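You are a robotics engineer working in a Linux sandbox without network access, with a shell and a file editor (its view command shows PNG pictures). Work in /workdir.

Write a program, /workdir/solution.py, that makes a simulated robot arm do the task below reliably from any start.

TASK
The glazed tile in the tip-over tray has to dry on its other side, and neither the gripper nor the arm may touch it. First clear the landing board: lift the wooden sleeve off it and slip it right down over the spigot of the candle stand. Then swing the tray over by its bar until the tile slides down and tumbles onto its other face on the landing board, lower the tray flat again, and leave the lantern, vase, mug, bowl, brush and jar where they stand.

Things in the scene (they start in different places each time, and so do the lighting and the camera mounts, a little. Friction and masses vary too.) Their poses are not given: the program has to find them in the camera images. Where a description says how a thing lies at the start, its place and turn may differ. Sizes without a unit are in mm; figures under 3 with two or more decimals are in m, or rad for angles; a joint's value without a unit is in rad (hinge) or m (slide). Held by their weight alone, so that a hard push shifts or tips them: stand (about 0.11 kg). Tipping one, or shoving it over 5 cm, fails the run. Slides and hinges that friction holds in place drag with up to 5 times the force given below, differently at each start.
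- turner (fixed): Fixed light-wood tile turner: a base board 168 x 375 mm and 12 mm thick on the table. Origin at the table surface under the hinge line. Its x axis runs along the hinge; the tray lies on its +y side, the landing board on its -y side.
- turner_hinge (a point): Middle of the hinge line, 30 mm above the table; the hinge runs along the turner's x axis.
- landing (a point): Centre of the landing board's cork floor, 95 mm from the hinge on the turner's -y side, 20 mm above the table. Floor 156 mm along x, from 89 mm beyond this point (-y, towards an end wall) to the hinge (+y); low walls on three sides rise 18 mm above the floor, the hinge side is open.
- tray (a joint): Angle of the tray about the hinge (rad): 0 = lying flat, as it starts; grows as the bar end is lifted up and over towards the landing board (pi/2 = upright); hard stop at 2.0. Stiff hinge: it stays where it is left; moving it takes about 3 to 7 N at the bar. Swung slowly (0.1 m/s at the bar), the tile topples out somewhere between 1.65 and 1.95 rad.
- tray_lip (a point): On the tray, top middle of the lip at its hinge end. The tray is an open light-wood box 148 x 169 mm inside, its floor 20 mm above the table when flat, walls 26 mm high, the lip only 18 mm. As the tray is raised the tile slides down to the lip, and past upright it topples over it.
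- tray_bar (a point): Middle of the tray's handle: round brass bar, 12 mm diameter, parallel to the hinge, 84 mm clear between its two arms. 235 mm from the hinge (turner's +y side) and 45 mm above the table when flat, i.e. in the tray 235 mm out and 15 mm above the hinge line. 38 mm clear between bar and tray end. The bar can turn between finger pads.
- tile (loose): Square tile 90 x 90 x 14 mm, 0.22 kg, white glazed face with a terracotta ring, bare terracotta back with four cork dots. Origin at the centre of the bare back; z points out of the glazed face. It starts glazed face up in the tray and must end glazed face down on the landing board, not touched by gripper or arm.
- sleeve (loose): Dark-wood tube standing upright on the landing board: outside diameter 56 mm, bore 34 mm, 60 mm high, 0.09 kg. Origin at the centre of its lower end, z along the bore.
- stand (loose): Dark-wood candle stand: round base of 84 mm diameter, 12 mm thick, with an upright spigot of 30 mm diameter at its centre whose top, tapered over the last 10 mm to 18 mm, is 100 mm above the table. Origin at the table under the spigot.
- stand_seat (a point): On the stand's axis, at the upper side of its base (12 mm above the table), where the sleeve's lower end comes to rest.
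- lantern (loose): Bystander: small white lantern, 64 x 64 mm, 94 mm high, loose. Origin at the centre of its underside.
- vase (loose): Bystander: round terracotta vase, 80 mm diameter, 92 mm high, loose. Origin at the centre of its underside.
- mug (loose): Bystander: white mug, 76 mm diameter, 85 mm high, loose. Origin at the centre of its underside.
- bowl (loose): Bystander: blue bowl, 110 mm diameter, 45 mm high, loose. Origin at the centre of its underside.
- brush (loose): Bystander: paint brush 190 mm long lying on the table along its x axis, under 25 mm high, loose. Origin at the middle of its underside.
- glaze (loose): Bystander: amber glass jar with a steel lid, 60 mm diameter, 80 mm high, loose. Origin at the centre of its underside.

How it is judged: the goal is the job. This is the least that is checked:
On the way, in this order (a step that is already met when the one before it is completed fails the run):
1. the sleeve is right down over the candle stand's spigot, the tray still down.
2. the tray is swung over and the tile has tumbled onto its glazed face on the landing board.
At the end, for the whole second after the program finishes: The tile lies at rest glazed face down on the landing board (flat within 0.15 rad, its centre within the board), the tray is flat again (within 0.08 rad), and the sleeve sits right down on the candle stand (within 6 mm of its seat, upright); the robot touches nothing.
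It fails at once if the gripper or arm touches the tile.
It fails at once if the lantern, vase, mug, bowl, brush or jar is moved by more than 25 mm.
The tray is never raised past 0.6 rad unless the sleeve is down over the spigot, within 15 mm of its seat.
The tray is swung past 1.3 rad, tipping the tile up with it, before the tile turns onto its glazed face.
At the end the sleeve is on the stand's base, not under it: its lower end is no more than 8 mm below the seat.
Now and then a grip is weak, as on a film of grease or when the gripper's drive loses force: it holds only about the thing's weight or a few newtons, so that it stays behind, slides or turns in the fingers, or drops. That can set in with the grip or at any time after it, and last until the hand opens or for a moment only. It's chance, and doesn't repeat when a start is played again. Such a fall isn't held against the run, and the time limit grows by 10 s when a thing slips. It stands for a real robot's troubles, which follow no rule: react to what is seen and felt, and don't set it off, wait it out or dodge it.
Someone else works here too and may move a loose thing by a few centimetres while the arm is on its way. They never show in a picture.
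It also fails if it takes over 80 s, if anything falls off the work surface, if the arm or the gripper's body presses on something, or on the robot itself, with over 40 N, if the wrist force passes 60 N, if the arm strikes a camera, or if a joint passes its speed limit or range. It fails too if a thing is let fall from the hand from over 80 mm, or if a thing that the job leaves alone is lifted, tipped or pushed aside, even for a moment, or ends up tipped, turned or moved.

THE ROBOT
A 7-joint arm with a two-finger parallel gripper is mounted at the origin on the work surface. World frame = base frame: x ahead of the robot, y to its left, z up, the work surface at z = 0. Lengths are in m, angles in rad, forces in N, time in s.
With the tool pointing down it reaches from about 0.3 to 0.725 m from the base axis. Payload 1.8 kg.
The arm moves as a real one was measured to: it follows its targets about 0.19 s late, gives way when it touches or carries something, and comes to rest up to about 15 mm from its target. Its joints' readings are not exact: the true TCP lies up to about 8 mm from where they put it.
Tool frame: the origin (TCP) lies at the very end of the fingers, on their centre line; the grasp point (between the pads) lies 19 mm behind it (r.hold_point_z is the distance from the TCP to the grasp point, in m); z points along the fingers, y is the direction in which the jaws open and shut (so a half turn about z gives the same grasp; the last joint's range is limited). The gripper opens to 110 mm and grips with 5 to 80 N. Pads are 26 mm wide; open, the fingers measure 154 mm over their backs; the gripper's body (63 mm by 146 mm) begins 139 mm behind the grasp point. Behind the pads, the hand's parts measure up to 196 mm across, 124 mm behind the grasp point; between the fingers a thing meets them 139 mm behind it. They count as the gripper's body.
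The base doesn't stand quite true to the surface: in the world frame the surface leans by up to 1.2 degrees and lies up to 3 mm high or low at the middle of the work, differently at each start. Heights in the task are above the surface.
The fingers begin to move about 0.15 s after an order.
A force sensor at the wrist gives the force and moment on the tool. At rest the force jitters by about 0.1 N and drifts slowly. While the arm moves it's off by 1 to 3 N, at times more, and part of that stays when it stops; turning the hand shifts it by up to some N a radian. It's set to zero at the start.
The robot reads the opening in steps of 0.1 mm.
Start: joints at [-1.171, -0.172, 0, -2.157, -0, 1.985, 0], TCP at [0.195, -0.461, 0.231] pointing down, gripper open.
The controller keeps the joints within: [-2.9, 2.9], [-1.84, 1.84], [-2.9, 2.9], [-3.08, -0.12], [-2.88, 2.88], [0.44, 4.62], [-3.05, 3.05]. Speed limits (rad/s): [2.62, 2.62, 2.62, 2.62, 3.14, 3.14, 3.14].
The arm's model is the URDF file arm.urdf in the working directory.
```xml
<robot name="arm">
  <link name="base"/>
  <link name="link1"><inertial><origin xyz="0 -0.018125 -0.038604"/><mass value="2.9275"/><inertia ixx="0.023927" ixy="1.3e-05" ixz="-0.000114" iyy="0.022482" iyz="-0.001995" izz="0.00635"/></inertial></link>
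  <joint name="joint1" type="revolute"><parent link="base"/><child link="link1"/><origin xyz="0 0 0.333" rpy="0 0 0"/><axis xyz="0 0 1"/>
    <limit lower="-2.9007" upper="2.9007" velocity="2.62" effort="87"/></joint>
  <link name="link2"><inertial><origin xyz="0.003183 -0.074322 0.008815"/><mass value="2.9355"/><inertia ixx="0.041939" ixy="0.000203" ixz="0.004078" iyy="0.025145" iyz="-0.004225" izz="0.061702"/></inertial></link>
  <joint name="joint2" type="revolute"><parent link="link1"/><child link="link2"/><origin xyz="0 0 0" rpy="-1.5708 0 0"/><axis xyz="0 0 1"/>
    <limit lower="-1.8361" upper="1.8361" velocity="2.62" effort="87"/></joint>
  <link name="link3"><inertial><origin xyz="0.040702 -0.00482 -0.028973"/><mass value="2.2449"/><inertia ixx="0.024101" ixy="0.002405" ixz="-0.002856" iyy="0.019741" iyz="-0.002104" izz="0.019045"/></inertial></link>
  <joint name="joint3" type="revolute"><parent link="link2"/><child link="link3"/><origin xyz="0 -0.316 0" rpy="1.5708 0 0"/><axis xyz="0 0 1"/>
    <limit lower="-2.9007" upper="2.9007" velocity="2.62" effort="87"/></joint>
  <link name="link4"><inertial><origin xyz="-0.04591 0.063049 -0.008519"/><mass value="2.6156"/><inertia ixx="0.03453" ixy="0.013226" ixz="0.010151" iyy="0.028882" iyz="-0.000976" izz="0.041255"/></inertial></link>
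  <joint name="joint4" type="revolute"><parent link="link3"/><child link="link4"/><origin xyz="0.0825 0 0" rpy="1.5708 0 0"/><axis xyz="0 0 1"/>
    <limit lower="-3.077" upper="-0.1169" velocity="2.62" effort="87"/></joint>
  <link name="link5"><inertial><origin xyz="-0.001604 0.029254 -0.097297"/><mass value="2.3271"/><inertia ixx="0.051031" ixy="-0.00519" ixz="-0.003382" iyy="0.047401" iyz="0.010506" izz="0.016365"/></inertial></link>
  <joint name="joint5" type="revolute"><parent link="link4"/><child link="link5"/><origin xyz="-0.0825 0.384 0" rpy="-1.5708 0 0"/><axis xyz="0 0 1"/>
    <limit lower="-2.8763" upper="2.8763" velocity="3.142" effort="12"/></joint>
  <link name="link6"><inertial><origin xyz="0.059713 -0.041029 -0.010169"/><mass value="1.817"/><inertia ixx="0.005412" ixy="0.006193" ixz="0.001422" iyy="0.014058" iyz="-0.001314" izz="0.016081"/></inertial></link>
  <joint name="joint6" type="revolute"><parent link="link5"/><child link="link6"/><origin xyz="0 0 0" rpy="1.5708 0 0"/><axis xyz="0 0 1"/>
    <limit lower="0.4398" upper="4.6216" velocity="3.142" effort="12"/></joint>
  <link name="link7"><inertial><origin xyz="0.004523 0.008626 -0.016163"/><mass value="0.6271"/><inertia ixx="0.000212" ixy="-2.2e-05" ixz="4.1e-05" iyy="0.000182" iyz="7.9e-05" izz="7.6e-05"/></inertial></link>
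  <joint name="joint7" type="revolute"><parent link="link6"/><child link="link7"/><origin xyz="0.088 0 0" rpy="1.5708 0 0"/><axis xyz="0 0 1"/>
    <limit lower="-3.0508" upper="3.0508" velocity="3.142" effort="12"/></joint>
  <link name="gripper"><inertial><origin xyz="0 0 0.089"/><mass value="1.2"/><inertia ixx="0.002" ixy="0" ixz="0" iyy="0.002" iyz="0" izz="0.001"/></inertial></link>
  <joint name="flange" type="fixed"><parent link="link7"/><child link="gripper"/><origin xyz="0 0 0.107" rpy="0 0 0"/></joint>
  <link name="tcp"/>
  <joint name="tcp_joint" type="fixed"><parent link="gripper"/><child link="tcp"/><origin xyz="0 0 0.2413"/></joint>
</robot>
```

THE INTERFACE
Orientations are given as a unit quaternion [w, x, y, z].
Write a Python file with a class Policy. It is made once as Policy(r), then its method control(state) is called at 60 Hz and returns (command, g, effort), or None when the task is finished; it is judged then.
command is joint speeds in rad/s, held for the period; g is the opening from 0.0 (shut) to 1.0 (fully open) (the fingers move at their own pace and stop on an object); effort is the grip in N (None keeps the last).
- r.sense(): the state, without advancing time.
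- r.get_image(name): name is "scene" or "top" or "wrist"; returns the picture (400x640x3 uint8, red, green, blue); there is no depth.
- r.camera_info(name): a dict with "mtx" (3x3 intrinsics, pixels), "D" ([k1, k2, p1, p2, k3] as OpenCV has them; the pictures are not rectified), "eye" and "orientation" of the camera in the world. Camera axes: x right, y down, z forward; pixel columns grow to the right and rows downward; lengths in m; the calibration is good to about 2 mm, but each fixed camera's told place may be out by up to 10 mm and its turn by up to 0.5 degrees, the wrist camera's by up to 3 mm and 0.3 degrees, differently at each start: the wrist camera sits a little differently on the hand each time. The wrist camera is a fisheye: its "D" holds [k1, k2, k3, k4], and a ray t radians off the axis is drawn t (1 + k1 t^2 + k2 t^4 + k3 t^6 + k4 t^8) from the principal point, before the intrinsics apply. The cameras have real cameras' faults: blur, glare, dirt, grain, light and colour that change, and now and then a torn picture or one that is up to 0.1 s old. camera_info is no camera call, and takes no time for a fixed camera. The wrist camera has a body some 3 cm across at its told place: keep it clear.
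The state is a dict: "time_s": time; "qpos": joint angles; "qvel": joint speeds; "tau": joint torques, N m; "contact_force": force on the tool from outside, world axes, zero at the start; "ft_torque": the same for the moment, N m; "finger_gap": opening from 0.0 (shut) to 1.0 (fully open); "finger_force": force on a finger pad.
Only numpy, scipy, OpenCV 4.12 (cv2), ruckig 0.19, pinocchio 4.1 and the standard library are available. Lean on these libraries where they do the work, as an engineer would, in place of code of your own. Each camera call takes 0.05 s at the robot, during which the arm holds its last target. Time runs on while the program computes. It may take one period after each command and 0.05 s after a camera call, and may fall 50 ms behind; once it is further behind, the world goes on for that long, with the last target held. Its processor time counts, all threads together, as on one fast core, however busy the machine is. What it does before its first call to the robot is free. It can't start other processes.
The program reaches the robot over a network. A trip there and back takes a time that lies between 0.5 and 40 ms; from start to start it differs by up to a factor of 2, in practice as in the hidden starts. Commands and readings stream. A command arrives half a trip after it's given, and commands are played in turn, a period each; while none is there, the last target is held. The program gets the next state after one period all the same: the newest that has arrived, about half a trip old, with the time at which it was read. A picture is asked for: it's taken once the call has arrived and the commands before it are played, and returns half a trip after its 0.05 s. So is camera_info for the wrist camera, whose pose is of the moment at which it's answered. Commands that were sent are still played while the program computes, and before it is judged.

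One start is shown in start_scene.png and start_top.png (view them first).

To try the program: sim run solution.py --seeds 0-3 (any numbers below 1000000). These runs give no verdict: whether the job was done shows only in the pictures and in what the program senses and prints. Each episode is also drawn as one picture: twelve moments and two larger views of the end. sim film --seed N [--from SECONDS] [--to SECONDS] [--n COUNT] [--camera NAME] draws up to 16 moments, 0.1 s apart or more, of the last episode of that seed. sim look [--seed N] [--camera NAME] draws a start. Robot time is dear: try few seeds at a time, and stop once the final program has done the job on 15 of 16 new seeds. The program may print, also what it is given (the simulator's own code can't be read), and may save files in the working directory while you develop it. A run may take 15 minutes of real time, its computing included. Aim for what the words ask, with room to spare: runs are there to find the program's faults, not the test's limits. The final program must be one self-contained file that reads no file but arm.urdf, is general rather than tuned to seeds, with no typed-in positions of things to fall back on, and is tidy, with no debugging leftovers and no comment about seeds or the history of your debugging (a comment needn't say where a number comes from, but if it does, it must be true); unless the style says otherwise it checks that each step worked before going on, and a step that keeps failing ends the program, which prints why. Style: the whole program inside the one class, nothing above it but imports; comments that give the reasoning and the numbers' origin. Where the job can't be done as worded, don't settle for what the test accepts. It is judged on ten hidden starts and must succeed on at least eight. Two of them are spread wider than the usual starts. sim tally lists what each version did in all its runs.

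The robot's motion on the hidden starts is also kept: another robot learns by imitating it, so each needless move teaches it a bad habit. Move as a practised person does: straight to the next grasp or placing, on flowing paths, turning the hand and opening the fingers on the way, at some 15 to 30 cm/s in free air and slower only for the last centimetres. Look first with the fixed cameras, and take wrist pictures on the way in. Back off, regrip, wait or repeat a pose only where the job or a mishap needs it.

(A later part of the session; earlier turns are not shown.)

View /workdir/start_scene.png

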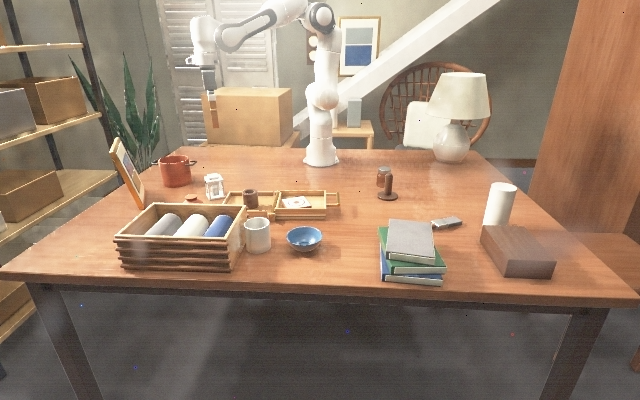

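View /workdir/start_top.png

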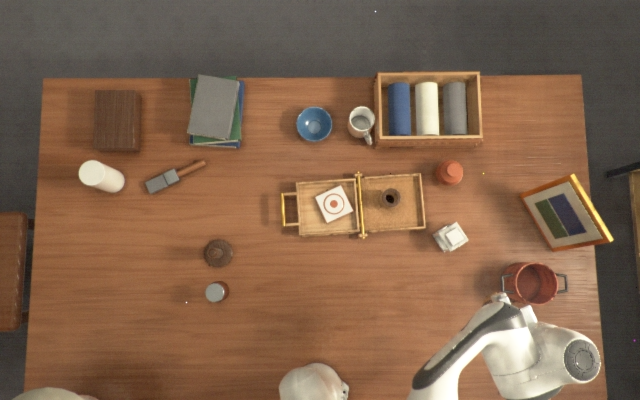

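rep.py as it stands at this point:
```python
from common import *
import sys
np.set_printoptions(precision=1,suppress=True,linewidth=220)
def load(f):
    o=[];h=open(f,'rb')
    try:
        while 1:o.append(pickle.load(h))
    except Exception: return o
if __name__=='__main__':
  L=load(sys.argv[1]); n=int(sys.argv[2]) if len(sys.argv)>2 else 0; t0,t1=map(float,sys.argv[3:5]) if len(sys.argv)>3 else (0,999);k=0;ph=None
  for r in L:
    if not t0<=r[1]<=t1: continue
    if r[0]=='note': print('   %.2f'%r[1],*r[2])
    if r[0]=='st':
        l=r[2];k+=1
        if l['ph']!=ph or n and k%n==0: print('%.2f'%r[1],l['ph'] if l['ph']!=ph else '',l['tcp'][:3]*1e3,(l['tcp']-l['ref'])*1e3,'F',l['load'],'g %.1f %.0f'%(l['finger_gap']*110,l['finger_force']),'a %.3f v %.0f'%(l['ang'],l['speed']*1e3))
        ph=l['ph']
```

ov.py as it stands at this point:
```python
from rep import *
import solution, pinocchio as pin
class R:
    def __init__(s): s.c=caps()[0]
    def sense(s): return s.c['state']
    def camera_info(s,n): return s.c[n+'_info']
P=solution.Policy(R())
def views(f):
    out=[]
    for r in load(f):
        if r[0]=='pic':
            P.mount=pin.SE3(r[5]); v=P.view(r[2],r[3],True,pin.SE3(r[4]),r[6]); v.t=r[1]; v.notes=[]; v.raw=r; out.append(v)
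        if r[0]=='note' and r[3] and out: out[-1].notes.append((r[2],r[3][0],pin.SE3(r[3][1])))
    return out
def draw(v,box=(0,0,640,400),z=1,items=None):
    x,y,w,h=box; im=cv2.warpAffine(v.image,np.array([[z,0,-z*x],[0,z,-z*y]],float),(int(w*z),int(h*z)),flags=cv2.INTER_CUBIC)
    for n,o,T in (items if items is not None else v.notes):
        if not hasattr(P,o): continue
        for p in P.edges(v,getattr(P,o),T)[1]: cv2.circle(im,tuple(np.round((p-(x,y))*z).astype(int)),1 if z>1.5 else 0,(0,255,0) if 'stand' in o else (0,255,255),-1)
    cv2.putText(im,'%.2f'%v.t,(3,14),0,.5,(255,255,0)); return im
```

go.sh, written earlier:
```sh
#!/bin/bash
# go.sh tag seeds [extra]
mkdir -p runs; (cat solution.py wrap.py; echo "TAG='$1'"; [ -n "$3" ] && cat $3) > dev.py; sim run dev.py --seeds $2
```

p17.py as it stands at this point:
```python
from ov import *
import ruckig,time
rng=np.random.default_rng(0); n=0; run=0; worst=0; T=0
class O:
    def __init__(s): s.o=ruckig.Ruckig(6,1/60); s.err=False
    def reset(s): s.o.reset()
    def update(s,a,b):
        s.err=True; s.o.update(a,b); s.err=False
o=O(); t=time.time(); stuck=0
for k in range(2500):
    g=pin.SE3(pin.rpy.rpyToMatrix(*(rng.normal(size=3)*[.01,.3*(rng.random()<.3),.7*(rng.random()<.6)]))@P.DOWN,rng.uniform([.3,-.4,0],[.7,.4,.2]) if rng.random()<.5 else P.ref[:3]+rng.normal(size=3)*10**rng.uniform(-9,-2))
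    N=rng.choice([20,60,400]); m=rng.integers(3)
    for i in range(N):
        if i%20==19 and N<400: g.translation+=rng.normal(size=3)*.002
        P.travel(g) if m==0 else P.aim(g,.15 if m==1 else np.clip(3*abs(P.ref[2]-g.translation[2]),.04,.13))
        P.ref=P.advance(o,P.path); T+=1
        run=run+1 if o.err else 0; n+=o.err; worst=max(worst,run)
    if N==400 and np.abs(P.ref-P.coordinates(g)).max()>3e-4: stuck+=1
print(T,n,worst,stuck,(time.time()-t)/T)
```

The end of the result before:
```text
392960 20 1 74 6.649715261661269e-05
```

```bash
cd /workdir && sed -i 's/if N==400 and np/if N==400 and m<2 and np/' p17.py && python p17.py && ./go.sh fSB 6-9 inj.py 2>&1 | tail -40
```

```text
392960 20 1 0 5.787035650558503e-05
seed 6: ran (48.52 s, 0.48 s of it while the program computed)
  peaks (forces smoothed over 0.04 s; joint_speed as a share of its limit): {'wrist_N': 11.52, 'joint_speed': 0.53}
  printed:
    runs/fSB_1799220292951563079.pkl
    inject 0.555025396984384 1.8367372319537192 1.5263897297861122
    Stopped at 47.2 s: the tray's bar could not be gripped in four tries
seed 7: ran (48.96 s, 0.41 s of it while the program computed)
  peaks (forces smoothed over 0.04 s; joint_speed as a share of its limit): {'wrist_N': 14.55, 'joint_speed': 0.5}
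  printed:
    runs/fSB_1799220292880390446.pkl
    inject 0.27338593523221727 1.0140648149709193 0.634400668233425
seed 8: ran (46.43 s, 0.46 s of it while the program computed)
  peaks (forces smoothed over 0.04 s; joint_speed as a share of its limit): {'wrist_N': 9.98, 'joint_speed': 0.5}; upsets: ['stand was moved 16 mm at 5.6 s']
  printed:
    runs/fSB_1799220293047761573.pkl
    inject 0.532251638670951 1.6210218461005168 0.4310816641639982
    Stopped at 45.1 s: the tray's bar could not be gripped in four tries
seed 9: ran (36.11 s, 0.56 s of it while the program computed)
  peaks (forces smoothed over 0.04 s; joint_speed as a share of its limit): {'wrist_N': 19.35, 'joint_speed': 0.28}; upsets: ['stand was moved 22 mm at 5.9 s']
  printed:
    runs/fSB_1799220292869440567.pkl
    inject 0.45894663692054033 0.17194197549629192 0.37432958349317225
seed 6 drawn, picture: /workdir/pics/film_43_6.png
seed 7 drawn, picture: /workdir/pics/film_43_7.png
seed 8 drawn, picture: /workdir/pics/film_43_8.png
seed 9 drawn, picture: /workdir/pics/film_43_9.png
4 run
```

```bash
cd /workdir && python rep.py runs/fSB_1799220292951563079.pkl 0 16 99| cut -c1-180 | grep -v "turner 0\| held 0\| stand 0"; python rep.py runs/fSB_1799220293047761573.pkl 0 30 99| cut -c1-180 |tail -40
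cat > p18.py <<'E'
from ov import *
ims=[]
for f in sys.argv[1:]:
    V=[v for v in views(f) if any(n[0][0]=='tray' for n in v.notes)]
    ims+=[draw(v) for v in V[:3]]
save('a.png',grid(ims,3))
E
python p18.py runs/fSB_1799220292951563079.pkl runs/fSB_1799220293047761573.pkl runs/fSB_1799220292880390446.pkl
```

View /workdir/a.png

```text
16.00 seat_sleeve/lay_on_landing/put_on_landing/release [639.6 -43.2  43.7] [ 0.1 -0.1 -0.8  0.1 -0.3  0.5] F [0.2 0.8 0.9] g 75.3 0 a 0.000 v 2
   16.02 sleeve 1.492 1.0 [2.3, -94.8, 47.2, -66.9, -69.5, -68.9]
16.02 seat_sleeve/right_sleeve/pick_sleeve/approach [639.6 -43.1  43.7] [ 0.1 -0.1 -0.8  0.  -0.4  0.7] F [0.2 0.8 1. ] g 77.8 0 a 0.000 v 3
   16.37 sleeve 1.44 1.0 [2.4, -95.2, 46.3, -66.7, -68.8, -69.2]
   16.72 sleeve 1.203 1.0 [1.6, -92.9, 45.8, -67.3, -68.5, -69.1]
   17.07 sleeve 1.524 1.0 [1.6, -93.8, 45.8, -67.2, -68.4, -69.8]
   17.43 sleeve 1.526 1.0 [2.1, -92.9, 45.7, -67.1, -68.8, -69.4]
   17.79 sleeve 1.438 1.0 [2.2, -91.9, 45.5, -67.4, -68.5, -69.7]
   18.14 sleeve 1.355 1.0 [1.3, -91.2, 45.3, -67.7, -68.3, -70.3]
   18.49 sleeve 1.416 1.0 [2.0, -91.8, 45.4, -68.6, -69.1, -69.2]
   18.85 sleeve 0.552 0.0 [2.5, -90.1, 45.2, -69.7, -68.6, -70.4]
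19.37 seat_sleeve/right_sleeve/pick_sleeve/grip [638.1 -38.4  42.8] [-1.1 -0.   3.1 10.7 -2.2 -3.5] F [ 1.   0.8 -0.6] g 84.0 0 a 0.000 v 79
19.63 seat_sleeve/right_sleeve/stand_on_landing/put_on_landing [638.2 -38.4  36.3] [-1.1  0.1 -2.2  4.3 -3.7 -0.8] F [0.1 0.1 0.1] g 53.8 31 a 0.000 v 8
22.25 seat_sleeve/right_sleeve/stand_on_landing/put_on_landing/set_down [643.5 -56.1  91.8] [ -1.3   1.8   1.1  -0.2 -29.2  -8.5] F [-0.  -0.3  1.5] g 53.8 30 a 0.000 v 8
22.93 seat_sleeve/right_sleeve/stand_on_landing/put_on_landing/release [646.8 -61.1  48.7] [0. 0. 0. 0. 0. 0.] F [-1.2  0.9  6.1] g 53.8 30 a 0.000 v 43
   23.18 sleeve 0.304 0.784 [-0.1, -115.3, 50.2, -0.7, 0.4, 90.3]
23.18 seat_sleeve/pick_sleeve/approach [649.6 -61.6  50.3] [ 2.7 -0.5  1.5  0.   5.7 -4.4] F [ 0.2 -0.5  1.6] g 76.1 0 a 0.000 v 4
24.83 seat_sleeve/pick_sleeve/grip [648.8 -67.2  51.4] [ 0.5 -0.3  2.5 -0.  19.  -7.4] F [-0.  -0.7 -1.5] g 84.0 0 a 0.000 v 12
25.10 seat_sleeve/carry_sleeve [649.7 -67.6  49.4] [  1.2   0.    0.5   2.8 -10.3  -7.1] F [-0.   0.3  0.4] g 52.5 31 a 0.000 v 20
29.15 seat_sleeve/lower_sleeve [437.6 374.1 153.1] [ 1.8 -0.6  0.6 -0.  -3.3  1.5] F [-0.3  5.4 -1.5] g 52.5 29 a 0.000 v 54
31.33 seat_sleeve/lower_sleeve/release [435.3 375.   45.2] [0. 0. 0. 0. 0. 0.] F [-1.8 -1.   8.1] g 52.5 29 a 0.000 v 18
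31.55 tip_tile/take_bar/approach [436.1 375.2  45.6] [ 0.8  0.2  0.3 -0.  -2.2  1.4] F [-0.4 -0.3  1.9] g 63.6 0 a 0.000 v 6
34.29 tip_tile/take_bar/grip [531.2 270.7  36.9] [-0.8  0.3  2.4  1.   0.9 -1.9] F [ 0.1 -0.6 -1.9] g 38.0 0 a 0.000 v 86
34.58 tip_tile/swing_until_done/swing [531.4 271.3  30.6] [-0.   0.  -0.   0.   2.1  4.1] F [ 0.8  1.1 -2.3] g 8.3 50 a 0.000 v 15
   37.79 INJECT up
37.98 tip_tile/swing_until_done/release [642.9 -46.7 234.6] [0. 0. 0. 0. 0. 0.] F [-1.2  4.2  1.8] g 13.2 1 a 1.917 v 123
38.16 tip_tile/swing_until_done/wait [646.2 -55.9 231.6] [ 3.3 -9.3 -3.  -5.3 -1.6 -1.4] F [-0.1 -0.6  0.6] g 31.2 0 a 1.917 v 65
   38.76 tray -0.007 0.214 1.391 [605.0, 47.5, 38.8, 80.0, 13.6, 16.3]
38.76 tip_tile/swing_until_done/take_bar/approach [643.9 -47.8 234.9] [ 1.  -1.2  0.3 -4.7 -4.4  2.8] F [-0.1 -0.5  0.4] g 38.0 0 a 1.917 v 6
   39.12 tray 0.007 0.333 1.477 [619.1, 52.8, 39.1, 84.9, 14.7, 15.7]
   39.50 tray 0.001 0.273 1.596 [606.2, 45.0, 39.9, 91.0, 15.4, 15.3]
   39.85 tray 0.026 0.357 1.697 [605.6, 44.9, 39.1, 96.6, 16.6, 14.6]
   40.20 tray -0.017 0.3 1.476 [605.5, 47.1, 38.4, 84.7, 14.5, 15.9]
   40.57 tray -0.017 0.218 1.396 [605.4, 48.2, 38.5, 80.4, 13.7, 16.3]
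   40.93 tray 0.037 0.339 1.272 [604.6, 50.0, 42.3, 73.6, 12.5, 16.9]
   41.31 tray -0.022 0.34 1.479 [606.4, 45.4, 38.9, 84.4, 14.3, 16.0]
   41.67 tray 0.0 0.3 1.479 [605.7, 46.5, 39.1, 84.7, 14.4, 16.0]
   42.04 tray -0.002 0.277 1.552 [605.7, 46.6, 40.5, 88.9, 15.0, 15.6]
   42.41 tray 0.008 0.283 1.58 [604.7, 48.2, 40.1, 90.9, 15.4, 15.4]
   42.77 tray 0.021 0.19 1.7 [605.0, 45.2, 39.2, 96.9, 16.6, 14.6]
   43.14 tray 0.029 0.209 1.64 [605.3, 45.2, 39.7, 93.6, 15.9, 15.0]
   43.52 tray 0.041 0.238 1.701 [604.4, 46.9, 39.1, 97.4, 16.7, 14.5]
   43.87 tray -0.02 0.283 1.477 [619.0, 50.7, 39.3, 84.4, 14.5, 15.8]
   44.22 tray -0.006 0.26 1.474 [606.2, 46.4, 38.5, 84.3, 14.4, 15.9]
   44.58 tray -0.035 0.271 1.413 [620.5, 50.7, 38.8, 80.7, 13.9, 16.1]
   44.93 tray 0.008 0.14 1.644 [604.9, 45.0, 39.0, 93.7, 16.0, 15.0]
   45.31 tray -0.002 0.159 1.597 [606.2, 43.1, 40.1, 90.6, 15.4, 15.3]
   45.67 tray -0.004 0.234 1.561 [605.9, 45.4, 40.4, 89.1, 15.1, 15.5]
   46.04 tray 0.006 0.182 1.581 [607.3, 40.0, 40.0, 88.9, 15.1, 15.5]
   46.41 tray 0.035 0.185 1.478 [619.7, 51.2, 39.4, 84.6, 14.5, 15.9]
   46.77 tray -0.021 0.245 1.479 [619.7, 51.0, 39.4, 84.5, 14.5, 15.8]
   47.15 tray 0.002 0.2 1.597 [605.0, 46.4, 39.5, 91.4, 15.6, 15.3]
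47.22  [643.3 -42.5 234.7] [0.  0.1 0.  0.4 0.3 0.5] F [-0.  0.  0.] g 38.0 0 a 1.917 v 1
30.00 tip_tile/take_bar/approach [ 570.4 -142.   129. ] [  2.  -17.1  -0.8   2.3   2.3   1. ] F [ 0.1 -0.1  0.1] g 38.0 0 a 0.000 v 259
   31.07 turner 0.511 0.752 [479.8, 56.3, 4.1, 0.2, -0.4, -12.3]
   31.43 turner 0.508 0.806 [478.6, 54.3, 1.7, 0.4, -0.3, -12.3]
   31.78 turner 0.487 0.842 [480.2, 58.7, 3.8, -0.1, -0.6, -12.4]
   32.15 turner 0.434 0.864 [479.7, 58.8, 3.9, -0.0, -0.7, -12.3]
32.78 tip_tile/take_bar/grip [529.  288.3  29.7] [-1.1  0.4  3.1 -0.2  2.  -1.3] F [-0.8 -2.1 -0.1] g 38.0 0 a 0.000 v 97
33.07 tip_tile/swing_until_done/swing [529.  288.9  22.1] [ 0.   0.  -0.   0.9  1.2 -1.7] F [ 1.1  0.6 -1.7] g 8.3 50 a 0.000 v 3
   35.78 INJECT up
35.97 tip_tile/swing_until_done/release [470.8  11.1 244.5] [0. 0. 0. 0. 0. 0.] F [1.3 4.6 1.7] g 13.2 2 a 1.700 v 136
36.15 tip_tile/swing_until_done/wait [468.7   0.6 242.7] [ -2.1 -10.6  -1.8  -8.    2.9  -3.2] F [-0.3 -1.3  0.4] g 31.2 0 a 1.700 v 61
   36.75 tray 0.066 0.267 1.115 [481.2, 65.8, 35.6, 65.1, -7.6, -10.5]
36.75 tip_tile/swing_until_done/take_bar/approach [470.5   9.  243.9] [-0.3 -2.2 -0.6 -5.2  0.4 -4. ] F [ 0.1 -0.5  0.2] g 38.0 0 a 1.700 v 8
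   37.10 tray 0.084 0.3 1.108 [482.5, 69.9, 35.6, 65.6, -7.7, -10.4]
   37.46 tray 0.082 0.3 1.099 [481.1, 67.8, 35.0, 64.6, -7.6, -10.5]
   37.81 tray 0.089 0.333 1.077 [480.1, 64.3, 33.5, 62.7, -7.4, -10.7]
   38.17 tray 0.078 0.333 1.08 [480.6, 64.9, 33.4, 63.0, -7.4, -10.6]
   38.54 tray 0.079 0.367 1.098 [480.2, 68.3, 34.7, 64.6, -7.6, -10.5]
   38.91 tray 0.079 0.283 1.081 [480.6, 65.0, 33.5, 63.1, -7.4, -10.6]
   39.27 tray 0.072 0.3 1.09 [481.3, 68.3, 33.4, 64.4, -7.5, -10.5]
   39.64 tray 0.076 0.3 1.083 [480.7, 65.0, 33.9, 63.2, -7.4, -10.6]
   39.99 tray 0.077 0.3 1.09 [481.3, 67.8, 33.6, 64.2, -7.5, -10.6]
   40.35 tray 0.083 0.267 1.09 [481.3, 64.3, 35.4, 63.3, -7.4, -10.5]
   40.70 tray 0.073 0.3 1.089 [481.1, 67.7, 33.5, 64.2, -7.5, -10.6]
   41.07 tray 0.075 0.283 1.089 [481.1, 68.1, 33.5, 64.3, -7.5, -10.5]
   41.43 tray 0.075 0.3 1.089 [481.0, 68.1, 33.5, 64.2, -7.5, -10.6]
   41.80 tray 0.075 0.317 1.088 [480.3, 67.3, 33.7, 64.0, -7.5, -10.6]
   42.17 tray 0.079 0.3 1.086 [480.7, 67.2, 33.3, 63.9, -7.4, -10.6]
   42.53 tray 0.074 0.333 1.108 [480.5, 68.1, 36.6, 65.0, -7.6, -10.6]
   42.90 tray 0.078 0.3 1.086 [480.6, 67.5, 33.2, 64.0, -7.5, -10.6]
   43.27 tray 0.08 0.317 1.089 [480.6, 67.5, 33.6, 64.1, -7.5, -10.6]
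   43.64 tray 0.076 0.333 1.108 [480.4, 68.2, 36.4, 65.1, -7.6, -10.5]
   43.99 tray 0.083 0.283 1.09 [480.8, 67.7, 33.5, 64.2, -7.5, -10.6]
   44.34 tray 0.076 0.283 1.098 [481.9, 68.4, 34.7, 64.7, -7.5, -10.5]
   44.71 tray 0.085 0.317 1.088 [480.7, 67.8, 33.3, 64.1, -7.5, -10.6]
   45.06 tray 0.082 0.3 1.088 [480.8, 67.9, 33.3, 64.2, -7.5, -10.6]
45.12  [467.8  14.7 244.5] [ 0.  -0.1 -0.  -0.2  0.4 -0.8] F [ 0.  0. -0.] g 38.0 0 a 1.700 v 1
```

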